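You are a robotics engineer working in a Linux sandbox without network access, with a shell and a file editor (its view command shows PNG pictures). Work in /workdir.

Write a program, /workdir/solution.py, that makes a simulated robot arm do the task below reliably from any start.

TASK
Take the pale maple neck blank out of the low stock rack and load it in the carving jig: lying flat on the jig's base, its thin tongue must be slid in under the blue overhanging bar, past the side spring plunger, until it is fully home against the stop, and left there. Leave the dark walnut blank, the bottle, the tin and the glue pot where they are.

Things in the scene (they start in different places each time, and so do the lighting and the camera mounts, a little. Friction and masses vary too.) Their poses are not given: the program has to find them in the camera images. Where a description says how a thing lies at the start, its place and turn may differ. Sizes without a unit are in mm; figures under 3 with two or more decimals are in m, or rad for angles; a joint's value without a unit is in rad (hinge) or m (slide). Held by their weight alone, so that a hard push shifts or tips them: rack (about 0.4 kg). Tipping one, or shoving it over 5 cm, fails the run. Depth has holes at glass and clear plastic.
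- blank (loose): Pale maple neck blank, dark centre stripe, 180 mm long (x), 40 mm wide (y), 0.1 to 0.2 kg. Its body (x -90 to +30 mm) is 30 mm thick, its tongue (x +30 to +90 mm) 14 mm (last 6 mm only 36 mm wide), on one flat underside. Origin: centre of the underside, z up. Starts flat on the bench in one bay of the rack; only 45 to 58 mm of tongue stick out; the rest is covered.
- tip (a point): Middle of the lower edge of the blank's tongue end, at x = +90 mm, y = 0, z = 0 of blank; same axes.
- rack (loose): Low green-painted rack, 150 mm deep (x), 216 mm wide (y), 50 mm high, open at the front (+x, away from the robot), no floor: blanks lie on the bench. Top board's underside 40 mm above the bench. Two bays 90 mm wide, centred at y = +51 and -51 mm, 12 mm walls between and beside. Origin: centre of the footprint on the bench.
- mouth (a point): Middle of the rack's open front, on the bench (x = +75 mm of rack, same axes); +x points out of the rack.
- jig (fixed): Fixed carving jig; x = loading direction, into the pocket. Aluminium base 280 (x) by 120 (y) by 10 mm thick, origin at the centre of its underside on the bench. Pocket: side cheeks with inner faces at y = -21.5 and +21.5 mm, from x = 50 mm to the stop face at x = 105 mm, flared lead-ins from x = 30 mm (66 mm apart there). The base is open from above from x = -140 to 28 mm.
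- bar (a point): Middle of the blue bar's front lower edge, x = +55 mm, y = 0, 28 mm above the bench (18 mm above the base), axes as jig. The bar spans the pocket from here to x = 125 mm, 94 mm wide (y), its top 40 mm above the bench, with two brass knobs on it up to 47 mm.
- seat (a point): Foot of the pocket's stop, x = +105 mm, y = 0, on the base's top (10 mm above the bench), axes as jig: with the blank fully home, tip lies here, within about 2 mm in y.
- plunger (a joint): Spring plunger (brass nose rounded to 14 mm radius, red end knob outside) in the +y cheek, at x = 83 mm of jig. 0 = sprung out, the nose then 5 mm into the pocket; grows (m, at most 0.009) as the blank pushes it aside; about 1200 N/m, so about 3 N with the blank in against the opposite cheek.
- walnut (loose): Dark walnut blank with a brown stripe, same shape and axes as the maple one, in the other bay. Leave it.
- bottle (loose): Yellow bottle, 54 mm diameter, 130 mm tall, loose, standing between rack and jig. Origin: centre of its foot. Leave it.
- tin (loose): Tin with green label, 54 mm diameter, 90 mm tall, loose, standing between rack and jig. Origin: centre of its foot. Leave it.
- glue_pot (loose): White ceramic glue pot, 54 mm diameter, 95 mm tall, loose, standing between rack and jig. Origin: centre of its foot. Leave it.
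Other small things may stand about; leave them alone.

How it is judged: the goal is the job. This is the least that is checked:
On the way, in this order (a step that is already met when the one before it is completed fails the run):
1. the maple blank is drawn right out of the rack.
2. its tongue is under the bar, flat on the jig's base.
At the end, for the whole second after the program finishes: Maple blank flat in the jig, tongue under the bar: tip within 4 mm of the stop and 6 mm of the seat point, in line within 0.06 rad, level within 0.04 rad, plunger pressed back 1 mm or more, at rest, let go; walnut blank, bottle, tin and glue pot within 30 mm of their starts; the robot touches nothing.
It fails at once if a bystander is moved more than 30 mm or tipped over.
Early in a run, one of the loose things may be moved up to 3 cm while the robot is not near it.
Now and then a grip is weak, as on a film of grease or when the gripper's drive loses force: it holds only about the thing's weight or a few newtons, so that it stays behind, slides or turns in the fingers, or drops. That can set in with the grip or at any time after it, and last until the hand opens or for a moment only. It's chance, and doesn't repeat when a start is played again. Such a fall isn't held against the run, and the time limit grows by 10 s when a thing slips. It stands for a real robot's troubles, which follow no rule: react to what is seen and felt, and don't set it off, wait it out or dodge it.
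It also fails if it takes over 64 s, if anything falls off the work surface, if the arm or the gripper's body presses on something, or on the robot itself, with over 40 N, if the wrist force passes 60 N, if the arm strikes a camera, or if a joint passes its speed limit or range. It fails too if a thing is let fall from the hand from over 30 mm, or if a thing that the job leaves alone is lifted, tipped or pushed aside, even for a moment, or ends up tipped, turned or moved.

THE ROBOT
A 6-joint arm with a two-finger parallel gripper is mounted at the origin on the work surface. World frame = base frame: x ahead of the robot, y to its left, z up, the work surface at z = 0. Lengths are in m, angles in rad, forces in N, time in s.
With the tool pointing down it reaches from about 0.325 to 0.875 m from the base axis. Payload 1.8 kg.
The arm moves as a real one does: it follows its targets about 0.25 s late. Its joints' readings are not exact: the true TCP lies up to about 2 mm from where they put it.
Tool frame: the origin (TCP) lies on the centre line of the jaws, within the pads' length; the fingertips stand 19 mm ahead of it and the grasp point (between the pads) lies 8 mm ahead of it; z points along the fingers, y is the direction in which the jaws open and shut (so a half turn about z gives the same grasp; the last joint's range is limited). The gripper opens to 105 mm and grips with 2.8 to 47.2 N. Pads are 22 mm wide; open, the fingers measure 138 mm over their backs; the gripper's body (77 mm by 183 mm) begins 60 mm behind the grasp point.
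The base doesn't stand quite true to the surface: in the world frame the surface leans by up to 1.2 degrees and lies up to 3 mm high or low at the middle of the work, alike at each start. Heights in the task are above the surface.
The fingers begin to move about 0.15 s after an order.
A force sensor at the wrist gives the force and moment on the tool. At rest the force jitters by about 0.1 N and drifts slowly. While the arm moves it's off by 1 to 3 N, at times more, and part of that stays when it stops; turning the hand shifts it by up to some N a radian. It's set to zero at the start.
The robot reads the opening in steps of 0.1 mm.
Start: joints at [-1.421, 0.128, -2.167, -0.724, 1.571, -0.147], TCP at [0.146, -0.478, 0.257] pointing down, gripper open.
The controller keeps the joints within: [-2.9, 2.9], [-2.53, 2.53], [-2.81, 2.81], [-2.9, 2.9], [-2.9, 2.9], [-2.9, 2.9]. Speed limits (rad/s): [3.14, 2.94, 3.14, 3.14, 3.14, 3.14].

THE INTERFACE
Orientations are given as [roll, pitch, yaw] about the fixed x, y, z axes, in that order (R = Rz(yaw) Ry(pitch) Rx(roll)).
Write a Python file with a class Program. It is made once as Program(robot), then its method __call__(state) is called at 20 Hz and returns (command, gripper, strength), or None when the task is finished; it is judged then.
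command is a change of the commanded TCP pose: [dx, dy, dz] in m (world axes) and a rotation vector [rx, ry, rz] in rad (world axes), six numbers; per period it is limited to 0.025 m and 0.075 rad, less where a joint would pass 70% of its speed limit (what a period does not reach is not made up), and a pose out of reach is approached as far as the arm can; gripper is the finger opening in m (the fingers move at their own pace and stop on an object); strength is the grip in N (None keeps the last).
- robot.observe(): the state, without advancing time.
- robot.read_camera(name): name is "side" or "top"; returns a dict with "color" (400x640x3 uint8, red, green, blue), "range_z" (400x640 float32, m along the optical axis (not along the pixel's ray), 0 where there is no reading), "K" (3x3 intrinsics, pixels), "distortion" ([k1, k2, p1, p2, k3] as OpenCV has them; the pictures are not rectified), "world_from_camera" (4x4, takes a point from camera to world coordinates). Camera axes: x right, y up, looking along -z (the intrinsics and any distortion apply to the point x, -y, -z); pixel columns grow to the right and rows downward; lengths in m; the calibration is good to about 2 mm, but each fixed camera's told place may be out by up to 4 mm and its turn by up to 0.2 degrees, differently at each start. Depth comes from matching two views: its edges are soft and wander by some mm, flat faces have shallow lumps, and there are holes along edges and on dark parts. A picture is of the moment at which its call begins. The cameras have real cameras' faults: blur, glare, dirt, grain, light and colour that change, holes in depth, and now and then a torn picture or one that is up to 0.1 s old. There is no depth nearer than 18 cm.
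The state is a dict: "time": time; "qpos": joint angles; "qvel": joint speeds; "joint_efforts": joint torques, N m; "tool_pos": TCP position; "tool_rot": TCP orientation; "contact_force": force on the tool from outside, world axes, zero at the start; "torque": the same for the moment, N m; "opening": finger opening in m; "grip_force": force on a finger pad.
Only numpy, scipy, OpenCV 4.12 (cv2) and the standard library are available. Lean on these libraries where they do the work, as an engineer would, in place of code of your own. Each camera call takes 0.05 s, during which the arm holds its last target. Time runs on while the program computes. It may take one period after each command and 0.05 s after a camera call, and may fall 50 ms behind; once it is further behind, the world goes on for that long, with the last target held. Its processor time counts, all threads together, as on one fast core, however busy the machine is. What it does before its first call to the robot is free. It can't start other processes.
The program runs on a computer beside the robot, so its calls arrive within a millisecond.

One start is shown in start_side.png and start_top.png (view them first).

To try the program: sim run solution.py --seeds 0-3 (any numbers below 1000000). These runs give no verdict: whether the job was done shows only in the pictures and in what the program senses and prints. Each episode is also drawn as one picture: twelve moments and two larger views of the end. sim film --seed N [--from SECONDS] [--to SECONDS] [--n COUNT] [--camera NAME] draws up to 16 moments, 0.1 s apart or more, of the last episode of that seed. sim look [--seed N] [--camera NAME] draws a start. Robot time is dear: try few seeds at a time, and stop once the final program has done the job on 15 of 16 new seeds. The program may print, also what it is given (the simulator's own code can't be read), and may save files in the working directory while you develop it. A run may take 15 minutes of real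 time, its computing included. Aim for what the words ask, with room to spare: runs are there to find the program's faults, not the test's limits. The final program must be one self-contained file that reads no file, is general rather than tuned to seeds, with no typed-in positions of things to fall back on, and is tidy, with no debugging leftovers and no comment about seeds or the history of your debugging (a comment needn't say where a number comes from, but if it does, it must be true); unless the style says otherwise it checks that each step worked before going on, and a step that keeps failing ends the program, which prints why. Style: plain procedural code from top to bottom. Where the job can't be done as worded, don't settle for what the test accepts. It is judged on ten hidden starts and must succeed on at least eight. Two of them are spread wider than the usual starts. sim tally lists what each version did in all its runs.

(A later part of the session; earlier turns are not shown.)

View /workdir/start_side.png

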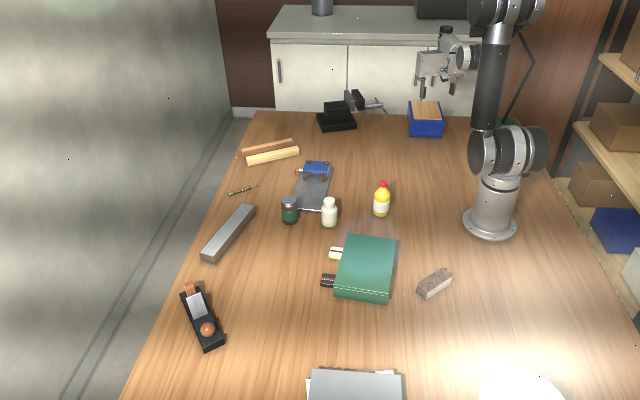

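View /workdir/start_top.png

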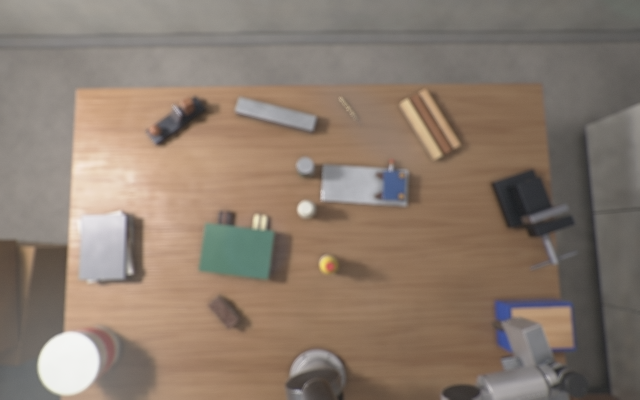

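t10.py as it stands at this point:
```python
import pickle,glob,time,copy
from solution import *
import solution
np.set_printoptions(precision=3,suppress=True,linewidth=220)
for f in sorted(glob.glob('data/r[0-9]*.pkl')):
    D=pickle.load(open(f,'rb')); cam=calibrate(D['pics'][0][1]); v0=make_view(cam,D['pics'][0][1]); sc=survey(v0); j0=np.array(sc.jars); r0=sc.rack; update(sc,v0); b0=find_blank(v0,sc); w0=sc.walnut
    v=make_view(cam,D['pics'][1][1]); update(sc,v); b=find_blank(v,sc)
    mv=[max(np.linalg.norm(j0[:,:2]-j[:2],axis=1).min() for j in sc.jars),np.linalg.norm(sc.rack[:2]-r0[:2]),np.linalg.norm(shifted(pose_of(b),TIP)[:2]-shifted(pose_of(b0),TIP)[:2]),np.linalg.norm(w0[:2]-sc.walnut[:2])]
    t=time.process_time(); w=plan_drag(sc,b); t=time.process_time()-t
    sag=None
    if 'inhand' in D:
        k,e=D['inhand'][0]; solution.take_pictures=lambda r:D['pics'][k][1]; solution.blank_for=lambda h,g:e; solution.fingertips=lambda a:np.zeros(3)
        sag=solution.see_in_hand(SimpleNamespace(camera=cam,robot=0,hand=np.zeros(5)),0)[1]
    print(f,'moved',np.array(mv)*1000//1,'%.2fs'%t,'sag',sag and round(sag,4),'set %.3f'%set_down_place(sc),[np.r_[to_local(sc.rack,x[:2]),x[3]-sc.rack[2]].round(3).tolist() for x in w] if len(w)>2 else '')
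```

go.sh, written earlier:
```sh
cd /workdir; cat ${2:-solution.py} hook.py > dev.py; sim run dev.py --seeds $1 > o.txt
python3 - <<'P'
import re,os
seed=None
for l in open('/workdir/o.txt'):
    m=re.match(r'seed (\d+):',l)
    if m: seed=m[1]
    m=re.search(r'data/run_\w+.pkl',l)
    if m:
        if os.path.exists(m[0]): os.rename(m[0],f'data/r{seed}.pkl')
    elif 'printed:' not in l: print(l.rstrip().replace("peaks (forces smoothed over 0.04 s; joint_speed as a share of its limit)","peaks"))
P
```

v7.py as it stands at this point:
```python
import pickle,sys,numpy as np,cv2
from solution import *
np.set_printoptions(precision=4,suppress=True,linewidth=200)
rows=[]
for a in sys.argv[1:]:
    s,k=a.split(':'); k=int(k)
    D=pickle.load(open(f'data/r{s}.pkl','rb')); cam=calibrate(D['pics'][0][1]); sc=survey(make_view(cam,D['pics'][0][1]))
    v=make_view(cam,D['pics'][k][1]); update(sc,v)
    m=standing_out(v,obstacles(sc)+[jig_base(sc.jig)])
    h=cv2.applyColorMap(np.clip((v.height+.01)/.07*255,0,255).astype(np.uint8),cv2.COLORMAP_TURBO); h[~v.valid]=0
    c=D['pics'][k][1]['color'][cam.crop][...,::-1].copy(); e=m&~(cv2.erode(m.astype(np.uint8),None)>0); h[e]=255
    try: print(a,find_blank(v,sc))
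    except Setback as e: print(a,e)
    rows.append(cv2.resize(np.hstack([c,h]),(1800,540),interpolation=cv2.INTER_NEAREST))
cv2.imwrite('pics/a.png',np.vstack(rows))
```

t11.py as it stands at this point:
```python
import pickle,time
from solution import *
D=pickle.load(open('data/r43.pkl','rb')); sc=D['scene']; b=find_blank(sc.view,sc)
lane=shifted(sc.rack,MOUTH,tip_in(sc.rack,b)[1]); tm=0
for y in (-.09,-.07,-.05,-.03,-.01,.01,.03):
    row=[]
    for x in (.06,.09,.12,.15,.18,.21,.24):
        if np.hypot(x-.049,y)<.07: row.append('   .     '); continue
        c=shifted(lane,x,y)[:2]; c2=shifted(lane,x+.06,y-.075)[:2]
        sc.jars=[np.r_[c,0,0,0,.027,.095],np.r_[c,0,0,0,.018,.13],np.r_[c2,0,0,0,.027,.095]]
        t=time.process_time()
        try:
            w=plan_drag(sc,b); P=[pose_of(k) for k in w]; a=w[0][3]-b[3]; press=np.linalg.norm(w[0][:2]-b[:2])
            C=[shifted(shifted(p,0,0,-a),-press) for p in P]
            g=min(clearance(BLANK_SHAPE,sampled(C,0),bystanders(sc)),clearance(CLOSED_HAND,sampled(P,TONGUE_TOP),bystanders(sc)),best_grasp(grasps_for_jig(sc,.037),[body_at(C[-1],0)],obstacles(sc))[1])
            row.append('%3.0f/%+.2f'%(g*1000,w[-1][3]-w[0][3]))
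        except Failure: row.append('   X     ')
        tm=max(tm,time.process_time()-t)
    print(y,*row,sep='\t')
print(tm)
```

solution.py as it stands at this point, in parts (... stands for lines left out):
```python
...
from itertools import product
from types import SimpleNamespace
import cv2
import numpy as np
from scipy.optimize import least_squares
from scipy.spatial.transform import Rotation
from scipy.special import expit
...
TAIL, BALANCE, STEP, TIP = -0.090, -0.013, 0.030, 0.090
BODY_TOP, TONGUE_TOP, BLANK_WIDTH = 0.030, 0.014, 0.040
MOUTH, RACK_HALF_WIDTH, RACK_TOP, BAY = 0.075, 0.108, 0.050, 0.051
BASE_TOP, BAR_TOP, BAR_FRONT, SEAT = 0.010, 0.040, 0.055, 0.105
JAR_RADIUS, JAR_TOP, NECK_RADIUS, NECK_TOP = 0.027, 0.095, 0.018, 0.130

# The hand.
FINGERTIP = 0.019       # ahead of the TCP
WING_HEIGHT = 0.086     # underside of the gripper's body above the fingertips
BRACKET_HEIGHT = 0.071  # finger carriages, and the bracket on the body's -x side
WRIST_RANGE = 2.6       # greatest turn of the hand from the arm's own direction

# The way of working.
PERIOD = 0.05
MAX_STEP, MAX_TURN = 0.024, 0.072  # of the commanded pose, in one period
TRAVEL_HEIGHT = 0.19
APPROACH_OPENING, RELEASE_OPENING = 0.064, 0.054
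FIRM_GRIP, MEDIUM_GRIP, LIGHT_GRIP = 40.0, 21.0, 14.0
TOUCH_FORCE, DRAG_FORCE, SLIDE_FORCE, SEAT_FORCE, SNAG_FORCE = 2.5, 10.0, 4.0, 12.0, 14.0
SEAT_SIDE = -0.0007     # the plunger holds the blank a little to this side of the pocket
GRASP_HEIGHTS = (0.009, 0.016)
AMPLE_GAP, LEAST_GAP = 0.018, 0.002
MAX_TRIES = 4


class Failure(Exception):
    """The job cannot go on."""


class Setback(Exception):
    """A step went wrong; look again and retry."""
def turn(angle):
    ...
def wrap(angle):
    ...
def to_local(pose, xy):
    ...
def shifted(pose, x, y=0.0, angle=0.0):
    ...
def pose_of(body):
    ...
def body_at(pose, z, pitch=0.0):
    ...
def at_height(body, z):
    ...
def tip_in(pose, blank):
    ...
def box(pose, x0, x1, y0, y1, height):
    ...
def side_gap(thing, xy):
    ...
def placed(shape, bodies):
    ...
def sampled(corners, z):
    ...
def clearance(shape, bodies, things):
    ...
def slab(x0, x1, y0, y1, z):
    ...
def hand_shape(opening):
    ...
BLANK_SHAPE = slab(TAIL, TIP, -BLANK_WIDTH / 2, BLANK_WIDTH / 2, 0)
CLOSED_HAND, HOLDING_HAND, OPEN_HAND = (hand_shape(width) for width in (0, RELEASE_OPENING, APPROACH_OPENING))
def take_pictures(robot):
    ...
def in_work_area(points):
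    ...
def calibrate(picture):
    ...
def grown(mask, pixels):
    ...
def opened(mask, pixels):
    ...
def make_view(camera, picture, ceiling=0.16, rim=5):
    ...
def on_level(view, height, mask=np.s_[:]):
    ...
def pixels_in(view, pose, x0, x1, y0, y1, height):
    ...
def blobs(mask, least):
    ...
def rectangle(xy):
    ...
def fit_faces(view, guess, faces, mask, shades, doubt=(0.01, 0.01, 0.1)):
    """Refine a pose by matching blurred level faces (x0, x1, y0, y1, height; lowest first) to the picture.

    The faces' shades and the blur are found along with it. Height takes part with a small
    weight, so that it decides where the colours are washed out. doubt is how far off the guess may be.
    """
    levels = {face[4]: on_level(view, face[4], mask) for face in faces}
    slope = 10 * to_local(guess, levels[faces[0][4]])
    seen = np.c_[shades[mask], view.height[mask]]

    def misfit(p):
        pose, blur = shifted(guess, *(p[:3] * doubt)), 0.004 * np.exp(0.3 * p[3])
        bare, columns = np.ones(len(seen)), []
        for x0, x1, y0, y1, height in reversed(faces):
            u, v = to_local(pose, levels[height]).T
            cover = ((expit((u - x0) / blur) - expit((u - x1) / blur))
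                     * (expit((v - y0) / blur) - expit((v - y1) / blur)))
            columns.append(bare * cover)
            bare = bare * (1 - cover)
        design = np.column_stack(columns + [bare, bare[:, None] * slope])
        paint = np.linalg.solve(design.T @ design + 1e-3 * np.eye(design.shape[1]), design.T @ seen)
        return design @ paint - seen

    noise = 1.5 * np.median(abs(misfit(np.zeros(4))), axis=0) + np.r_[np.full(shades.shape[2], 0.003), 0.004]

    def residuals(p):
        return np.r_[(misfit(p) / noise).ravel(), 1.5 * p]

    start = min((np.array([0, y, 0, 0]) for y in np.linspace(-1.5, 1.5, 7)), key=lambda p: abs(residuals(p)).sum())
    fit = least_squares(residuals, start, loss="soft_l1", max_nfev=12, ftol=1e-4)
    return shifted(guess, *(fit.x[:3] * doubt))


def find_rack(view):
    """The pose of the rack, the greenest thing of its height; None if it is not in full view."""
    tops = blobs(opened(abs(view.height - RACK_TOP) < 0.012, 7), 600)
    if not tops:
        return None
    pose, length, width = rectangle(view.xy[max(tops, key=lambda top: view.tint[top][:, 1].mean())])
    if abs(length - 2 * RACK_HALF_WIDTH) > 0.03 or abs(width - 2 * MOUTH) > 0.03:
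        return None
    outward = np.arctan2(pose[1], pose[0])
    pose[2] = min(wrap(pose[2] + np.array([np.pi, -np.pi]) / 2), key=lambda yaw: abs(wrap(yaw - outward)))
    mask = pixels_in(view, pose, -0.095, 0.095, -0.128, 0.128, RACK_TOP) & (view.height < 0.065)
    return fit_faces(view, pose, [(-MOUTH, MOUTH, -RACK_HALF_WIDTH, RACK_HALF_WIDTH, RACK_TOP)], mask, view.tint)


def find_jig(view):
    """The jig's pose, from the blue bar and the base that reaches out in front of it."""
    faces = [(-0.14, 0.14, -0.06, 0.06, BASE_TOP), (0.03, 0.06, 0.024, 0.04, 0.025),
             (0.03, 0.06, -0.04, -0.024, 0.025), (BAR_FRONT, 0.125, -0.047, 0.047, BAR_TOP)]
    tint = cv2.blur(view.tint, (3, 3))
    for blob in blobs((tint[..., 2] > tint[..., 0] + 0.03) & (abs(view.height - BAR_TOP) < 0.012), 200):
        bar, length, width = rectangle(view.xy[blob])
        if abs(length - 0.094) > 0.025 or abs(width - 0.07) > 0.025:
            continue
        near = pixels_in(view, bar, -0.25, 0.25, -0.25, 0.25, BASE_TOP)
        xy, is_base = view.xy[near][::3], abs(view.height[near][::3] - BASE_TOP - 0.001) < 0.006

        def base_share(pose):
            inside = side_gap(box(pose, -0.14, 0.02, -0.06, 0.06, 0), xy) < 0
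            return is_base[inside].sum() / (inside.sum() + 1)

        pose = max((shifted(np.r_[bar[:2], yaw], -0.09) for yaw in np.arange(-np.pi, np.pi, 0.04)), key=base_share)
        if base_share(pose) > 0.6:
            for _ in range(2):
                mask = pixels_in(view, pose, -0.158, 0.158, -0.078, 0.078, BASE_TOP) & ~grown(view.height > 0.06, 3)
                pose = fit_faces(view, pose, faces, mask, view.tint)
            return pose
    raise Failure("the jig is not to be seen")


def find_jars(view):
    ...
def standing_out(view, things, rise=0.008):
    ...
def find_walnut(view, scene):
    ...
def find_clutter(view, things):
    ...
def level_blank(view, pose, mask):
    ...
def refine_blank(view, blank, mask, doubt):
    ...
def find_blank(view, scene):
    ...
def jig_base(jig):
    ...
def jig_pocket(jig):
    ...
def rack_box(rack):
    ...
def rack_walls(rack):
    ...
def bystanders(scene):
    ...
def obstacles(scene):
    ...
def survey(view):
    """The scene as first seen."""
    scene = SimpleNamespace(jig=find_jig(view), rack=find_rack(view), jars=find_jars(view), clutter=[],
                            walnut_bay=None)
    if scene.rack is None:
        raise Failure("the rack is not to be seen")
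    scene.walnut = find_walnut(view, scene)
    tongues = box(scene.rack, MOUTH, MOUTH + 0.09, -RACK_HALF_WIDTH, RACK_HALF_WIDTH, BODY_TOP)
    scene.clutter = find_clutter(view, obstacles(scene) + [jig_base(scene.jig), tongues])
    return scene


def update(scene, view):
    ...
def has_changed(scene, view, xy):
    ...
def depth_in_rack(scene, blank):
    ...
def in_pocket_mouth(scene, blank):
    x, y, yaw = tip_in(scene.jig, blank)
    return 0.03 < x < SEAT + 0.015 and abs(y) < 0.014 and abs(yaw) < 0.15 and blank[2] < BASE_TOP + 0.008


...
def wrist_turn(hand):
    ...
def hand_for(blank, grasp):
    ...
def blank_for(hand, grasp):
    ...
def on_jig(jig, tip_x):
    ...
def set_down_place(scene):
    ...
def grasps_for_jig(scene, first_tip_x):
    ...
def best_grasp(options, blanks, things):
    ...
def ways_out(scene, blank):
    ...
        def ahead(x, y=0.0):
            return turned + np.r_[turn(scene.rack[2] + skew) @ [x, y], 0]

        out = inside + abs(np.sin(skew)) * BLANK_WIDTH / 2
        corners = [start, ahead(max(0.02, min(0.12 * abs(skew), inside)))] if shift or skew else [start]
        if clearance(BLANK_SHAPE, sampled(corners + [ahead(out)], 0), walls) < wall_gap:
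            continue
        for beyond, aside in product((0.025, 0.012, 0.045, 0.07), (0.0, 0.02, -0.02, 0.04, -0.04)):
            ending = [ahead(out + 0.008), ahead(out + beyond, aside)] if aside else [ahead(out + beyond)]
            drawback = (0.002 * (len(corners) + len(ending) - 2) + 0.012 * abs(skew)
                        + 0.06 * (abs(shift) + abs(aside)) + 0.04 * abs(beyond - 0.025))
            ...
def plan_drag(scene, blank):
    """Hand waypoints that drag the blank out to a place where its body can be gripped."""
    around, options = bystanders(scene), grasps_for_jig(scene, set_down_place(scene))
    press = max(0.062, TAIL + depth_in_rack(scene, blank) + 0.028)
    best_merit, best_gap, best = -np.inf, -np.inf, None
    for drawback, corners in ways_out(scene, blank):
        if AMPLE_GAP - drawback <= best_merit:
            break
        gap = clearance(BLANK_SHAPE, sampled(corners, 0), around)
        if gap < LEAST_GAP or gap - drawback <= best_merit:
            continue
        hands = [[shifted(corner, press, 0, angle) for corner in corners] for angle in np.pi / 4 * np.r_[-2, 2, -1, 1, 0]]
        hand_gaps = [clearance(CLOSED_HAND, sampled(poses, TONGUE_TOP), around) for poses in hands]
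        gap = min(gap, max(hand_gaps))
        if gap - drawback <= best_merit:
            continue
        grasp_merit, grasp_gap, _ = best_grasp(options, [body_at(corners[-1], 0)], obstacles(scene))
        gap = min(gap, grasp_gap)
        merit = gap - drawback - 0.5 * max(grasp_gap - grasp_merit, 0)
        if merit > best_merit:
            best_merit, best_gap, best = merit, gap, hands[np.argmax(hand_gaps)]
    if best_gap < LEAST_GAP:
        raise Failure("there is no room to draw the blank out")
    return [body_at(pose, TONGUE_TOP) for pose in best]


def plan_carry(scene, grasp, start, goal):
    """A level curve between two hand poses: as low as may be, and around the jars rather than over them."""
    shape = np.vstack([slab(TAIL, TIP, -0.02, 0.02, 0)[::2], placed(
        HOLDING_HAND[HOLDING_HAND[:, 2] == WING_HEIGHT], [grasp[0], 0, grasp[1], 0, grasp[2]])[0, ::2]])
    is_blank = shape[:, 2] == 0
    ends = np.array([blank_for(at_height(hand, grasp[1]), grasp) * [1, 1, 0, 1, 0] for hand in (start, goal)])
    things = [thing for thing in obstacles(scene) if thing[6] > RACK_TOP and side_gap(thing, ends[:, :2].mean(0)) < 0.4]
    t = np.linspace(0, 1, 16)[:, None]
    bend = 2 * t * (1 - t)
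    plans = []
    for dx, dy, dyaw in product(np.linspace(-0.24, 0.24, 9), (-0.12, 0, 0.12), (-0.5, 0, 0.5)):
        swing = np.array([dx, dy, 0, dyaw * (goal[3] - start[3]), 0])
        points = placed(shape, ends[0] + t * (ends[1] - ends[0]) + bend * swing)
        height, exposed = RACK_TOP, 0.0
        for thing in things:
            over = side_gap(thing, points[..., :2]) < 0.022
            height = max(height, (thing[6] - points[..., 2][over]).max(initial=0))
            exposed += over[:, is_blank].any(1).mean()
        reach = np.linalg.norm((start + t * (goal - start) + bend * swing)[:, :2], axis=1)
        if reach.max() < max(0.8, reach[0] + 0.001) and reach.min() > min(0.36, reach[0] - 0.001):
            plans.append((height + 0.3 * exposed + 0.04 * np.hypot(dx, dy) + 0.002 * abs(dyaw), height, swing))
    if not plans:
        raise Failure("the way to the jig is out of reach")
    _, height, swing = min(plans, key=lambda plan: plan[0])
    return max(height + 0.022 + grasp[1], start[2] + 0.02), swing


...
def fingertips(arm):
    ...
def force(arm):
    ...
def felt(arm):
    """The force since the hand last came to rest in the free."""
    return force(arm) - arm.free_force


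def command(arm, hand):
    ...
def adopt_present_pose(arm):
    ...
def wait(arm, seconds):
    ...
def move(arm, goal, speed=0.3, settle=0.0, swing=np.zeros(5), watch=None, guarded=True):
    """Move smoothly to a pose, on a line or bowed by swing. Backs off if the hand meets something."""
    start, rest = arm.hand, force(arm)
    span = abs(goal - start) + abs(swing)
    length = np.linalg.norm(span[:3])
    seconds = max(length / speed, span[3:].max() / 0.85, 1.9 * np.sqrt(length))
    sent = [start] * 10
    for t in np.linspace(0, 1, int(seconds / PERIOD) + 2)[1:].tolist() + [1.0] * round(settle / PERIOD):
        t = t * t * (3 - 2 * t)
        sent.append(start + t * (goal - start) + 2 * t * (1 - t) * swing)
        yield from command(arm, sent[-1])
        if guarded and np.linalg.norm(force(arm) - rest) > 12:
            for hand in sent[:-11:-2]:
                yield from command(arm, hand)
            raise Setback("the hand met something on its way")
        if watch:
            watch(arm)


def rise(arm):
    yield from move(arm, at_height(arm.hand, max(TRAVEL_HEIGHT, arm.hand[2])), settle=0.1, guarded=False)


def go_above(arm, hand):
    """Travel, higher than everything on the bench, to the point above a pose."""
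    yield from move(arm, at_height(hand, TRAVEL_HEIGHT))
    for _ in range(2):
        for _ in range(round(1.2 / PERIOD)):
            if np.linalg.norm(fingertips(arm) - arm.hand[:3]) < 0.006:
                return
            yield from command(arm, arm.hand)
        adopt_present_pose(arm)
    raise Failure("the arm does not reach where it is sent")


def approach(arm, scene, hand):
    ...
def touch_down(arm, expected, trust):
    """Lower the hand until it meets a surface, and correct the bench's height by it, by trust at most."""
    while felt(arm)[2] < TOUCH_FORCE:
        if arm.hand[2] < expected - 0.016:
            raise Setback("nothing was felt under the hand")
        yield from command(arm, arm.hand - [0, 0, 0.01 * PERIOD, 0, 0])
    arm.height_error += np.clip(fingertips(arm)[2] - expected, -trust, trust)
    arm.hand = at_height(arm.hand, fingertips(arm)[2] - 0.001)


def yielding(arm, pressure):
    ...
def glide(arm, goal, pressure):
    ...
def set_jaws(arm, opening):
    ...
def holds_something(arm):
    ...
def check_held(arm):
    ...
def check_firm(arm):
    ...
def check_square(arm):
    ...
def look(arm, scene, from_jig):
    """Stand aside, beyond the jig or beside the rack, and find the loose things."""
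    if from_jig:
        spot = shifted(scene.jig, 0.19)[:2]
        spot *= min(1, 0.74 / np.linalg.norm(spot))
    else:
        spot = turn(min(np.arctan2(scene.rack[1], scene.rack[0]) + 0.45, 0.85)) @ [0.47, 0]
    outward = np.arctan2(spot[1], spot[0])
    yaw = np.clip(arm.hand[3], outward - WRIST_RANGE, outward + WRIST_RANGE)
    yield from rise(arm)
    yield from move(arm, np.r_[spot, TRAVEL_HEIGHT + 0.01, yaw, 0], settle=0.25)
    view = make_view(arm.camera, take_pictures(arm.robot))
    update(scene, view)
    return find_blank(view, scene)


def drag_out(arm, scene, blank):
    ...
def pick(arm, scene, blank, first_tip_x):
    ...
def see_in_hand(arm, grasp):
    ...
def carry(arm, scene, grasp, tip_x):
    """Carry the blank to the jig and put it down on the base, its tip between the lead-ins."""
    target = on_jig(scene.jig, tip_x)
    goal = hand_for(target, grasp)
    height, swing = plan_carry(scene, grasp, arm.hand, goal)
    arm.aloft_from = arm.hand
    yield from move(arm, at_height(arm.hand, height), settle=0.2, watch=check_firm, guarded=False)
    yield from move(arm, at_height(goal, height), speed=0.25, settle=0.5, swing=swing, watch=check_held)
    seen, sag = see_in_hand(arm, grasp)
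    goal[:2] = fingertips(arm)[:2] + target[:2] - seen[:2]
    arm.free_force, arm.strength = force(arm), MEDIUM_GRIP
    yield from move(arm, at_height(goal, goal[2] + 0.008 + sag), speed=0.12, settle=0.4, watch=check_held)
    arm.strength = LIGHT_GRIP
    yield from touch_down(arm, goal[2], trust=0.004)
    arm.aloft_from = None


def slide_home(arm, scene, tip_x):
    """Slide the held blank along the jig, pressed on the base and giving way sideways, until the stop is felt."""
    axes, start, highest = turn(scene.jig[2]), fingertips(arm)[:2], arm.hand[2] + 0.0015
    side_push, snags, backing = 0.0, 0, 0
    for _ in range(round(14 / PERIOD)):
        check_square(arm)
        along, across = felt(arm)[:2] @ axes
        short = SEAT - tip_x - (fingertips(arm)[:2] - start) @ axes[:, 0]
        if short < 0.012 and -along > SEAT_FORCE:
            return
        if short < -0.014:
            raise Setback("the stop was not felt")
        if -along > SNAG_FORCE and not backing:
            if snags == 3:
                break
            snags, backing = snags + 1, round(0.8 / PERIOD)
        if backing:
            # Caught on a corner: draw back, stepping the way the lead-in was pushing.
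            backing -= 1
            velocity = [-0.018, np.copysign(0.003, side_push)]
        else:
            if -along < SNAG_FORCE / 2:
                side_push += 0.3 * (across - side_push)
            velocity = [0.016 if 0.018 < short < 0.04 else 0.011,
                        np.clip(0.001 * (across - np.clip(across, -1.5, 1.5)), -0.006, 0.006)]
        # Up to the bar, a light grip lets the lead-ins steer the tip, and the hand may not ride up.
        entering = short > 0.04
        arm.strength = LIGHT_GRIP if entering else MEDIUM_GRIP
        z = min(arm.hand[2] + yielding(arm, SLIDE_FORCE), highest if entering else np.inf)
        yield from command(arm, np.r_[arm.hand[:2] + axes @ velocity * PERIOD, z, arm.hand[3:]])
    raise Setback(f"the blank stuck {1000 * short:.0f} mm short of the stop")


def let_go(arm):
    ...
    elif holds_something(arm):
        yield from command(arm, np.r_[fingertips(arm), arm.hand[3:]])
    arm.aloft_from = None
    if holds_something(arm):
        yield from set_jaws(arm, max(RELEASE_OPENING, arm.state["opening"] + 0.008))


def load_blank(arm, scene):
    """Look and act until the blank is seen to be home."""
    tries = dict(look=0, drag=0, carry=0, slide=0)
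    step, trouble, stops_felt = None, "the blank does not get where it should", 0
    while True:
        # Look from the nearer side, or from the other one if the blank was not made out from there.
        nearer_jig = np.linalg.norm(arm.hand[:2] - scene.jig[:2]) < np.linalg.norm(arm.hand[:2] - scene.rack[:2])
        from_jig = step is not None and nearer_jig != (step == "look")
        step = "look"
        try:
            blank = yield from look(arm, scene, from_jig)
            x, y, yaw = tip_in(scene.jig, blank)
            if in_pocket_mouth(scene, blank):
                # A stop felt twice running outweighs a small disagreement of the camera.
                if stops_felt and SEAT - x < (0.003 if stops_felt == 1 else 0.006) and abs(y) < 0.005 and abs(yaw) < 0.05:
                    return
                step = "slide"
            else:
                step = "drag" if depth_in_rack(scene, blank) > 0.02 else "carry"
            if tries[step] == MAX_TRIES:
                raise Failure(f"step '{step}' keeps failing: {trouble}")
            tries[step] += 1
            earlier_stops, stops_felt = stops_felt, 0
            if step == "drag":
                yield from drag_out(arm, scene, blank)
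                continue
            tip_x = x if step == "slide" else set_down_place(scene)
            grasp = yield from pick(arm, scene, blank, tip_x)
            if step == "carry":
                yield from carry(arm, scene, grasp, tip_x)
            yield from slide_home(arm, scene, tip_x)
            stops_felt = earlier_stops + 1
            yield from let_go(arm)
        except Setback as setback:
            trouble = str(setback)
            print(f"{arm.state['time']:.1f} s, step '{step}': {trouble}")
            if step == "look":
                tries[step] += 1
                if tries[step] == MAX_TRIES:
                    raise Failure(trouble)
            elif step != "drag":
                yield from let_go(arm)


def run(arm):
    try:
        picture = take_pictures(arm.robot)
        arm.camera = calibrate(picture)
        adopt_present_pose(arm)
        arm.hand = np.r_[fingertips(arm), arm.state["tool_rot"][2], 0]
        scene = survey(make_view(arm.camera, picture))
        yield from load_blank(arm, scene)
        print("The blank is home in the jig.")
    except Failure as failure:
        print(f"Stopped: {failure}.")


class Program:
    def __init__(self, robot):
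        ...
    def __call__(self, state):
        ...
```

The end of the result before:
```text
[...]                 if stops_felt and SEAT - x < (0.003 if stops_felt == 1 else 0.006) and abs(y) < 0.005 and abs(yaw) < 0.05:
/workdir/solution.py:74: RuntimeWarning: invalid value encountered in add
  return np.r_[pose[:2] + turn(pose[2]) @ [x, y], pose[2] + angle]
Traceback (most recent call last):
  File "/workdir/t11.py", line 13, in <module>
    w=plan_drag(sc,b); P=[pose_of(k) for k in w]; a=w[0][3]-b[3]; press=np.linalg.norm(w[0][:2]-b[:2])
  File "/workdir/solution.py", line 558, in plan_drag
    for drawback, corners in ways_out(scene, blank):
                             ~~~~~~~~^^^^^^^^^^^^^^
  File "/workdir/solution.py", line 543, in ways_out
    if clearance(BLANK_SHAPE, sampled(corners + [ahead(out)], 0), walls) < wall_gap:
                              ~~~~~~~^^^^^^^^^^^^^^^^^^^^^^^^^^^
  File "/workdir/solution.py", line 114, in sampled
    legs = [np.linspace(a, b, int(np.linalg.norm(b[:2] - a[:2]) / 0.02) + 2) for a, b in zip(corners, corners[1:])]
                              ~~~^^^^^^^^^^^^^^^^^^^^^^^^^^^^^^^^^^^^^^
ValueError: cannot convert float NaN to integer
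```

```bash
cd /workdir; python3 - <<'E'
s=open('solution.py').read()
def rep(a,b):
    global s
    assert s.count(a)==1,(s.count(a),a)
    s=s.replace(a,b)
def between(a,b,new):
    global s
    i=s.index(a); j=s.index(b,i); s=s[:i]+new+s[j:]
rep("""        hands = [[shifted(corner, press, 0, angle) for corner in corners] for angle in np.pi / 4 * np.r_[-2, 2, -1, 1, 0]]
""","""        hands = [[shifted(corner, press, 0, angle) for corner in corners]
                 for angle in np.radians([-90, 90, -45, 45, 0])]
""")
rep("    levels = {face[4]","    if mask.sum() < 60:\n        return guess\n    levels = {face[4]")
rep("def go_above(",'''def travel(arm, goal, settle=0.0):
    """Move up high, bowing outward where a straight line would pass close to the robot's base."""
    middle = (arm.hand[:2] + goal[:2]) / 2
    radius = min(np.linalg.norm(arm.hand[:2]), np.linalg.norm(goal[:2]), 0.38)
    swing = 2 * max(radius / np.linalg.norm(middle) - 1, 0) * middle
    yield from move(arm, goal, settle=settle, swing=np.r_[swing, 0, 0, 0])


def go_above(''')
rep("yield from move(arm, at_height(hand, TRAVEL_HEIGHT))","yield from travel(arm, at_height(hand, TRAVEL_HEIGHT))")
rep("yield from move(arm, np.r_[spot,","yield from travel(arm, np.r_[spot,")
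rep("span = abs(goal - start) + abs(swing)","span = np.hypot(goal - start, 2 * swing)")
rep("expected - 0.016","expected - 0.019")
rep("arm.free_force, arm.strength = force(arm), MEDIUM_GRIP","arm.strength = MEDIUM_GRIP")
rep("    arm.strength = LIGHT_GRIP\n    yield from touch_down","    arm.free_force, arm.strength = force(arm), LIGHT_GRIP\n    yield from touch_down")
rep("MAX_TRIES = 4\n","MAX_TRIES = 4\nLAST_RETRY = 53.0  # s; after this there is no time for another push\n")
rep("def load_blank(",'''def is_home(scene, blank, stops_felt, time):
    """Camera and touch must agree; a stop felt twice running outweighs a small disagreement."""
    x, y, yaw = tip_in(scene.jig, blank)
    in_place = abs(y) < 0.005 and abs(yaw) < 0.05 and SEAT - x < (0.006 if stops_felt > 1 else 0.003)
    return in_place and (stops_felt > 0 or time > LAST_RETRY)


def load_blank(''')
between("            x, y, yaw = tip_in(scene.jig, blank)\n            if in_pocket",'                step = "slide"','''            if in_pocket_mouth(scene, blank):
                if is_home(scene, blank, stops_felt, arm.state["time"]):
                    return
''')
rep('tip_x = x if step','tip_x = tip_in(scene.jig, blank)[0] if step')
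rep('''    raise Failure("the jig is not to be seen")''','''    raise Setback("the jig is not to be seen")''')
rep('''raise Failure("the rack is not to be seen")''','''raise Setback("the rack is not to be seen")''')
between("def run(arm):","class Program",'''def first_look(arm):
    """Find the bench and everything on it while the arm is still out of the way."""
    for _ in range(MAX_TRIES):
        picture = take_pictures(arm.robot)
        arm.camera = calibrate(picture)
        try:
            return survey(make_view(arm.camera, picture))
        except Setback as setback:
            trouble = str(setback)
    raise Failure(trouble)


def run(arm):
    try:
        scene = first_look(arm)
        adopt_present_pose(arm)
        arm.hand = np.r_[fingertips(arm), arm.state["tool_rot"][2], 0]
        yield from load_blank(arm, scene)
        print("The blank is home in the jig.")
    except Failure as failure:
        print(f"Stopped: {failure}.")


''')
rep("since the hand last came to rest in the free.","since the hand last came to rest touching nothing.")
open('solution.py','w').write(s)
E
sed -i "s/sc=D\['scene'\]; b=find_blank(sc.view,sc)/cam=calibrate(D['pics'][0][1]); v=make_view(cam,D['pics'][0][1]); sc=survey(v); b=find_blank(v,sc)/" t11.py; OMP_NUM_THREADS=1 python3 t11.py
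cat > chk.py <<'E'
import pickle,sys
from solution import *
for s in sys.argv[1:]:
    D=pickle.load(open(f'data/r{s}.pkl','rb')); cam=calibrate(D['pics'][0][1]); v=make_view(cam,D['pics'][0][1]); a=survey(v)
    v=make_view(cam,D['pics'][-1][1]); J=find_jars(v); r=find_rack(v); j0=np.array(a.jars); w0=a.walnut; r0=a.rack; update(a,v)
    print(s,'jars',[round(1000*np.linalg.norm(j0[:,:2]-j[:2],axis=1).min(),1) for j in J if j[6]<.1],'rack',None if r is None else ((r-r0)*1000).round(1),'walnut %.1f'%(1000*np.linalg.norm(a.walnut[:2]-w0[:2])))
E
bash go.sh 100-107 | grep -v -e touch, -e drag_out -e 'carry from' -e drawn; python3 chk.py $(seq 100 107)
```

```text
-0.09	 18/+0.00	 18/+0.00	 18/+0.00	 18/+0.00	 18/+0.00	 18/+0.00	 18/+0.00
-0.07	 18/+0.00	 18/+0.00	 18/+0.00	 18/+0.00	 18/+0.00	 18/+0.00	 18/+0.00
-0.05	   .     	   .     	  7/+0.00	 13/+0.12	 18/+0.12	 18/+0.12	 18/+0.00
-0.03	   .     	   .     	   X     	  9/+0.24	 18/+0.24	 18/+0.24	 18/+0.00
-0.01	   .     	   .     	   X     	   X     	 14/+0.36	 18/+0.36	 18/+0.00
0.01	   .     	   .     	   X     	   X     	 10/+0.36	 18/-0.24	 18/+0.00
0.03	   .     	   .     	   X     	  2/-0.36	  8/-0.12	 18/-0.12	 18/+0.00
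1.1329995430000004
seed 100: ran (35.07 s, 0.27 s of it while the program computed)
  peaks: {'wrist_N': 31.01, 'joint_speed': 0.44}
    4.20 look: rack-tip [0.1314 0.0609 0.0453] jig-tip [-0.5858  0.072   1.0367] z,pitch [0. 0.] in rack 0.1243
    14.27 look: rack-tip [0.2766 0.0651 0.0551] jig-tip [-0.5103  0.1961  1.0518] z,pitch [0. 0.] in rack -0.0208
    18.87 pick from 14.3 (-0.013, 0.009, 0.0, 0.0)
    22.47 in hand: seen-expected [-0.0011 -0.0042] 0.000 z 0.118 sag 0.0152
    31.07 slide None from 25.3 end x 0.1050 dy -0.0001 Fx mid -2.4 Fy -8.4..0.7 Fz -0.6..17.4
    33.57 look: rack-tip [ 0.4472 -0.5588 -0.9999] jig-tip [ 0.1051 -0.0021 -0.0074] z,pitch [0.01 0.  ] in rack -inf
    The blank is home in the jig.
seed 101: ran (36.3 s, 0.3 s of it while the program computed)
  peaks: {'wrist_N': 17.29, 'joint_speed': 0.56}
    4.15 look: rack-tip [ 0.1305 -0.0539 -0.0171] jig-tip [-0.3186 -0.1284  1.6362] z,pitch [0. 0.] in rack 0.1248
    15.04 look: rack-tip [ 0.2989 -0.046  -0.0067] jig-tip [-0.3385  0.0386  1.6421] z,pitch [0. 0.] in rack -0.0438
    19.70 pick from 15.0 (-0.013, 0.009, 0.4, 0.0)
    23.80 in hand: seen-expected [-0.0016  0.    ] 0.000 z 0.118 sag 0.0000
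    32.25 slide None from 26.2 end x 0.1053 dy -0.0006 Fx mid -10.6 Fy -4.1..5.1 Fz -0.6..17.7
    34.80 look: rack-tip [ 0.2272 -0.4841 -1.6436] jig-tip [ 0.1057 -0.001   0.0013] z,pitch [0.01 0.  ] in rack -inf
    The blank is home in the jig.
seed 102: ran (38.35 s, 0.45 s of it while the program computed)
  peaks: {'wrist_N': 35.09, 'joint_speed': 0.56}
    4.09 look: rack-tip [ 0.1297 -0.051   0.0084] jig-tip [-0.3335  0.1774  1.1388] z,pitch [0. 0.] in rack 0.1254
    4.09 drag plan [[0.103, -0.051, 0.0], [0.123, -0.035, 0.0], [0.253, -0.035, 0.0]]
    17.39 look: rack-tip [ 0.2772 -0.0271  0.0338] jig-tip [-0.291   0.3201  1.1587] z,pitch [0. 0.] in rack -0.0216
    22.10 pick from 17.4 (-0.013, 0.009, 0.2, 0.0)
    25.85 in hand: seen-expected [-0.0055  0.0027] 0.000 z 0.118 sag 0.0020
    34.30 slide None from 28.4 end x 0.1062 dy -0.0017 Fx mid -4.0 Fy -4.3..2.4 Fz -0.5..19.8
    36.85 look: rack-tip [ 0.1535 -0.5232 -1.1366] jig-tip [ 0.1049 -0.0017 -0.0044] z,pitch [0.01 0.  ] in rack -inf
    The blank is home in the jig.
seed 103: ran (35.13 s, 0.28 s of it while the program computed)
  peaks: {'wrist_N': 19.06, 'joint_speed': 0.49}
    4.06 look: rack-tip [0.1343 0.0507 0.0147] jig-tip [-0.341  -0.1312  1.8629] z,pitch [0. 0.] in rack 0.1210
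    14.27 look: rack-tip [0.2756 0.0574 0.0292] jig-tip [-0.3868  0.0024  1.8799] z,pitch [0. 0.] in rack -0.0201
    18.93 pick from 14.3 (-0.013, 0.009, 0.0, 0.0)
    23.32 in hand: seen-expected [-0.0138 -0.0024] 0.000 z 0.073 sag 0.0019
    31.07 slide None from 25.4 end x 0.1006 dy -0.0023 Fx mid -4.1 Fy -4.1..3.5 Fz -0.4..20.0
    33.62 look: rack-tip [ 0.136  -0.4155 -1.8502] jig-tip [ 0.1061 -0.0007  0.0005] z,pitch [0.01 0.  ] in rack -inf
    The blank is home in the jig.
seed 104: ran (35.75 s, 0.2 s of it while the program computed)
  peaks: {'wrist_N': 25.86, 'joint_speed': 0.49}
    4.13 look: rack-tip [ 0.1223  0.0562 -0.0214] jig-tip [-0.5606 -0.0098  1.4731] z,pitch [0. 0.] in rack 0.1331
    14.85 look: rack-tip [ 0.2765  0.0632 -0.0063] jig-tip [-0.5564  0.1441  1.4903] z,pitch [0. 0.] in rack -0.0214
    19.45 pick from 14.8 (-0.013, 0.009, 0.0, 0.0)
    23.30 in hand: seen-expected [-0.0013 -0.0047] 0.000 z 0.118 sag 0.0025
    31.70 slide None from 26.0 end x 0.1032 dy -0.0023 Fx mid -4.8 Fy -5.6..2.3 Fz -0.3..14.8
    34.25 look: rack-tip [ 0.1804 -0.6065 -1.4969] jig-tip [ 0.1046 -0.0015 -0.0007] z,pitch [0.01 0.  ] in rack -inf
    The blank is home in the jig.
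seed 105: ran (35.83 s, 0.17 s of it while the program computed)
  peaks: {'wrist_N': 26.16, 'joint_speed': 0.49}
    4.12 look: rack-tip [ 0.1269 -0.0496 -0.004 ] jig-tip [-0.5756 -0.0167  1.566 ] z,pitch [0. 0.] in rack 0.1282
    14.93 look: rack-tip [ 0.2772 -0.0414  0.0058] jig-tip [-0.5824  0.1331  1.5725] z,pitch [0. 0.] in rack -0.0221
    19.52 pick from 14.9 (-0.013, 0.009, 0.0, 0.0)
    23.52 in hand: seen-expected [-0.0163  0.0033] 0.000 z 0.119 sag 0.0035
    31.82 slide None from 26.1 end x 0.1036 dy -0.0002 Fx mid -2.5 Fy -9.2..0.8 Fz -0.4..15.9
    34.33 look: rack-tip [ 0.1484 -0.7279 -1.5718] jig-tip [ 0.1045 -0.0021 -0.0103] z,pitch [0.01 0.  ] in rack -inf
    The blank is home in the jig.
seed 106: ran (35.93 s, 0.17 s of it while the program computed)
  peaks: {'wrist_N': 29.17, 'joint_speed': 0.46}
    4.12 look: rack-tip [ 0.1327  0.046  -0.0504] jig-tip [-0.5535  0.0368  1.3073] z,pitch [0. 0.] in rack 0.1230
    14.88 look: rack-tip [ 0.28    0.0536 -0.0181] jig-tip [-0.529   0.1822  1.3385] z,pitch [0. 0.] in rack -0.0247
    19.48 pick from 14.9 (-0.013, 0.009, 0.0, 0.0)
    23.07 in hand: seen-expected [-0.0015 -0.0021] 0.000 z 0.118 sag 0.0045
    31.88 slide None from 25.8 end x 0.1075 dy 0.0004 Fx mid -3.8 Fy -6.4..3.3 Fz -0.3..15.9
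    34.42 look: rack-tip [ 0.2363 -0.607  -1.358 ] jig-tip [ 0.1065 -0.001  -0.0024] z,pitch [0.01 0.  ] in rack -inf
    The blank is home in the jig.
seed 107: ran (36.03 s, 0.13 s of it while the program computed)
  peaks: {'wrist_N': 31.49, 'joint_speed': 0.47}
    4.08 look: rack-tip [ 0.1218 -0.0373  0.0929] jig-tip [-0.6417 -0.012   1.8775] z,pitch [0. 0.] in rack 0.1343
    15.03 look: rack-tip [ 0.2753 -0.0294  0.0711] jig-tip [-0.6812  0.1363  1.8527] z,pitch [0. 0.] in rack -0.0193
    19.58 pick from 15.0 (-0.013, 0.009, 0.0, 0.0)
    23.93 in hand: seen-expected [-0.0024 -0.0008] 0.000 z 0.073 sag 0.0030
    31.98 slide None from 26.4 end x 0.1015 dy -0.0037 Fx mid -9.9 Fy -4.4..4.3 Fz -0.8..18.3
    34.53 look: rack-tip [-0.0264 -0.7703 -1.7944] jig-tip [ 0.1063 -0.0038 -0.0129] z,pitch [0.01 0.  ] in rack -inf
    The blank is home in the jig.
8 run
100 jars [np.float64(1.5), np.float64(0.7), np.float64(2.0)] rack [ 0.  -0.2  2.2] walnut 2.5
101 jars [np.float64(0.7), np.float64(2.5), np.float64(1.2)] rack [-0.1 -0.2 -4.9] walnut 2.0
102 jars [np.float64(0.7), np.float64(1.4), np.float64(0.9)] rack [ 0.1 -0.3 -4. ] walnut 4.1
103 jars [np.float64(2.0), np.float64(0.9), np.float64(0.6)] rack [0.2 0.2 0.6] walnut 1.2
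104 jars [np.float64(0.4), np.float64(1.8), np.float64(0.4)] rack [-0.   0.1  4.5] walnut 0.4
105 jars [np.float64(0.2), np.float64(0.1), np.float64(716.6), np.float64(1.4)] rack [-0.1 -0.4 -6.3] walnut 1.2
106 jars [np.float64(0.7), np.float64(0.4), np.float64(0.4)] rack [-0.1  0.1  2.1] walnut 5.1
107 jars [np.float64(1.4), np.float64(2.4), np.float64(1.1)] rack [ 0.  -0.1 -2.6] walnut 2.3
```

```bash
cd /workdir; python3 - <<'E'
s=open('solution.py').read()
def rep(a,b):
    global s
    assert s.count(a)==1,(s.count(a),a)
    s=s.replace(a,b)
def between(a,b,new):
    global s
    i=s.index(a); j=s.index(b,i); s=s[:i]+new+s[j:]
rep("0.064, 0.054","0.070, 0.054")
rep("WRIST_RANGE = 2.6 ","NEAR_REACH, FAR_REACH = 0.36, 0.83\nWRIST_RANGE = 2.6 ")
rep("        if reach.max() < max(0.8, reach[0] + 0.001) and reach.min() > min(0.36, reach[0] - 0.001):","        if reach.max() <= max(FAR_REACH, *reach[[0, -1]]) and reach.min() >= min(NEAR_REACH, *reach[[0, -1]]):")
rep("np.linalg.norm(goal[:2]), 0.38)","np.linalg.norm(goal[:2]), NEAR_REACH)")
rep("""            drawback = (0.002 * (len(corners) + len(ending) - 2) + 0.012 * abs(skew)
""","""            overreach = max(np.linalg.norm(shifted(ending[-1], TIP)[:2]) - FAR_REACH, 0)
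            drawback = (0.002 * (len(corners) + len(ending) - 2) + 0.012 * abs(skew) + 0.3 * overreach
""")
between("    tops = blobs(opened(abs","def find_jig",'''    level, green = abs(view.height - RACK_TOP) < 0.012, cv2.blur(view.tint[..., 1], (3, 3)) - 1 / 3
    for region in (level, level & (green > 0.02)):  # colour parts it from a neighbour of the same height
        tops = blobs(opened(region, 7), 600)
        if not tops:
            continue
        pose, length, width = rectangle(view.xy[max(tops, key=lambda top: green[top].mean())])
        if abs(length - 2 * RACK_HALF_WIDTH) < 0.03 and abs(width - 2 * MOUTH) < 0.03:
            outward = np.arctan2(pose[1], pose[0])
            pose[2] = min(wrap(pose[2] + np.radians([90, -90])), key=lambda yaw: abs(wrap(yaw - outward)))
            mask = pixels_in(view, pose, -0.095, 0.095, -0.128, 0.128, RACK_TOP) & (view.height < 0.065)
            face = (-MOUTH, MOUTH, -RACK_HALF_WIDTH, RACK_HALF_WIDTH, RACK_TOP)
            return fit_faces(view, pose, [face], mask, view.tint)
    return None


''')
open('solution.py','w').write(s)
E
OMP_NUM_THREADS=1 python3 t11.py; OMP_NUM_THREADS=1 python3 t10.py | cut -c1-150 | tail -12
cat > inj2.py <<'E'

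_c0=command; _I=dict(on=False,done=False)
def command(arm,hand):
    if not _I['done'] and not _I['on'] and WHEN(arm,hand): _I['on']=True; print('INJECT weak',arm.state['time'])
    if _I['on'] and arm.opening>.04: _I['on']=False; _I['done']=True
    for c,o,f in _c0(arm,hand): yield c,o,(2.8 if _I['on'] else f)
E
(cat solution.py inj2.py; echo "WHEN=lambda arm,h: arm.aloft_from is not None and h[2]>.03") > sinj.py; bash go.sh 50 sinj.py | grep -v -e touch, -e drag_out -e 'carry from' -e drawn
(cat solution.py inj2.py; echo "WHEN=lambda arm,h: arm.aloft_from is not None and np.linalg.norm(h[:2]-arm.aloft_from[:2])>.05") > sinj.py; bash go.sh 51-52 sinj.py | grep -v -e touch, -e drag_out -e 'carry from' -e drawn
```

```text
-0.09	 18/+0.00	 18/+0.00	 18/+0.00	 18/+0.00	 18/+0.00	 18/+0.00	 18/+0.00
-0.07	 18/+0.00	 18/+0.00	 18/+0.00	 18/+0.00	 18/+0.00	 18/+0.00	 18/+0.00
-0.05	   .     	   .     	  7/+0.00	 13/+0.12	 18/+0.12	 18/+0.12	 18/+0.00
-0.03	   .     	   .     	   X     	  9/+0.24	 16/+0.24	 18/+0.24	 18/+0.00
-0.01	   .     	   .     	   X     	   X     	 14/+0.36	 18/+0.36	 18/+0.00
0.01	   .     	   .     	   X     	   X     	 10/+0.36	 18/-0.24	 18/+0.00
0.03	   .     	   .     	   X     	  2/-0.36	  8/-0.12	 18/-0.12	 18/+0.00
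1.881328549
data/r35.pkl moved [0. 0. 0. 2.] 0.18s sag 0.0057 set 0.037 
data/r36.pkl moved [2. 0. 1. 1.] 0.12s sag 0.0017 set 0.037 
data/r37.pkl moved [1. 0. 0. 3.] 0.19s sag 0.0032 set 0.037 
data/r38.pkl moved [2. 0. 0. 2.] 0.20s sag 0.0025 set 0.037 
data/r39.pkl moved [2. 0. 0. 1.] 0.20s sag 0.0024 set 0.037 
data/r40.pkl moved [1. 0. 0. 1.] 0.21s sag 0.03 set 0.037 
data/r41.pkl moved [1. 0. 0. 1.] 0.17s sag 0.0037 set 0.037 
data/r42.pkl moved [2. 0. 0. 2.] 1.14s sag 0.0029 set 0.037 [[0.103, -0.047, -1.546], [0.123, -0.041, -1.426], [0.28, -0.022, -1.426]]
data/r43.pkl moved [1. 0. 2. 3.] 1.57s sag 0.0013 set 0.037 [[0.104, -0.051, -1.616], [0.124, -0.045, -1.496], [0.307, -0.023, -1.496]]
data/r44.pkl moved [2. 0. 0. 1.] 0.20s sag 0.03 set 0.037 
data/r45.pkl moved [2. 0. 2. 1.] 0.19s sag 0.03 set 0.037 
data/r9.pkl moved [1. 0. 0. 1.] 0.20s sag 0.0032 set 0.037 
seed 50: ran (44.27 s, 0.32 s of it while the program computed)
  peaks: {'wrist_N': 20.87, 'joint_speed': 0.53}
    3.73 look: rack-tip [ 0.1238 -0.0498 -0.0049] jig-tip [-0.4293  0.054   1.6298] z,pitch [0. 0.] in rack 0.1313
    15.71 look: rack-tip [ 0.2798 -0.0481  0.0175] jig-tip [-0.4395  0.2091  1.6478] z,pitch [0. 0.] in rack -0.0244
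    20.36 pick from 15.7 (-0.03, 0.009, 0.0, 0.0)
    INJECT weak 20.5083
    20.6 s, step 'carry': the grip went weak
    24.06 look: rack-tip [ 0.2783 -0.054   0.017 ] jig-tip [-0.4335  0.208   1.6474] z,pitch [0. 0.] in rack -0.0230
    28.02 pick from 24.1 (-0.03, 0.009, 0.0, 0.0)
    31.62 in hand: seen-expected [ 0.0069 -0.0032] 0.000 z 0.118 sag 0.0000
    40.22 slide None from 34.1 end x 0.1068 dy -0.0009 Fx mid -8.7 Fy -3.7..1.8 Fz -0.4..12.9
    42.77 look: rack-tip [ 0.0371 -0.5794 -1.6343] jig-tip [ 0.1054 -0.0013 -0.0038] z,pitch [0.01 0.  ] in rack -inf
    The blank is home in the jig.
1 run
seed 51: ran (38.81 s, 0.21 s of it while the program computed)
  peaks: {'wrist_N': 21.76, 'joint_speed': 0.46}
    3.99 look: rack-tip [0.1285 0.0533 0.027 ] jig-tip [-0.7345 -0.0559  1.6696] z,pitch [0. 0.] in rack 0.1270
    16.01 look: rack-tip [0.2759 0.0577 0.0312] jig-tip [-0.7508  0.0901  1.6793] z,pitch [0. 0.] in rack -0.0204
    20.66 pick from 16.0 (-0.013, 0.009, 0.0, 0.0)
    INJECT weak 21.9583
    25.16 in hand: seen-expected [-0.0141 -0.0043] 0.000 z 0.073 sag 0.0063
    34.81 slide None from 27.8 end x 0.1175 dy -0.0011 Fx mid -5.3 Fy -4.1..0.8 Fz -0.4..8.9
    37.31 look: rack-tip [ 0.1202 -0.7885 -1.6609] jig-tip [ 0.1054 -0.0025 -0.0166] z,pitch [0.01 0.  ] in rack -inf
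    The blank is home in the jig.
seed 52: ran (36.48 s, 0.18 s of it while the program computed)
  peaks: {'wrist_N': 25.01, 'joint_speed': 0.52}
    3.98 look: rack-tip [ 0.1218 -0.0462  0.0012] jig-tip [-0.4941 -0.0316  1.3542] z,pitch [0. 0.] in rack 0.1332
    14.83 look: rack-tip [ 0.2769 -0.0407 -0.0376] jig-tip [-0.4655  0.121   1.3157] z,pitch [0. 0.] in rack -0.0213
    19.28 pick from 14.8 (-0.013, 0.009, 0.0, 0.0)
    INJECT weak 20.6333
    22.83 in hand: seen-expected [-0.004  -0.0009] 0.000 z 0.118 sag 0.0011
    32.48 slide None from 25.4 end x 0.1183 dy -0.0007 Fx mid -5.9 Fy -6.2..0.9 Fz -0.2..11.3
    34.98 look: rack-tip [ 0.2789 -0.6251 -1.3633] jig-tip [ 0.105  -0.0025 -0.009 ] z,pitch [0.01 0.  ] in rack -inf
    The blank is home in the jig.
2 run
```

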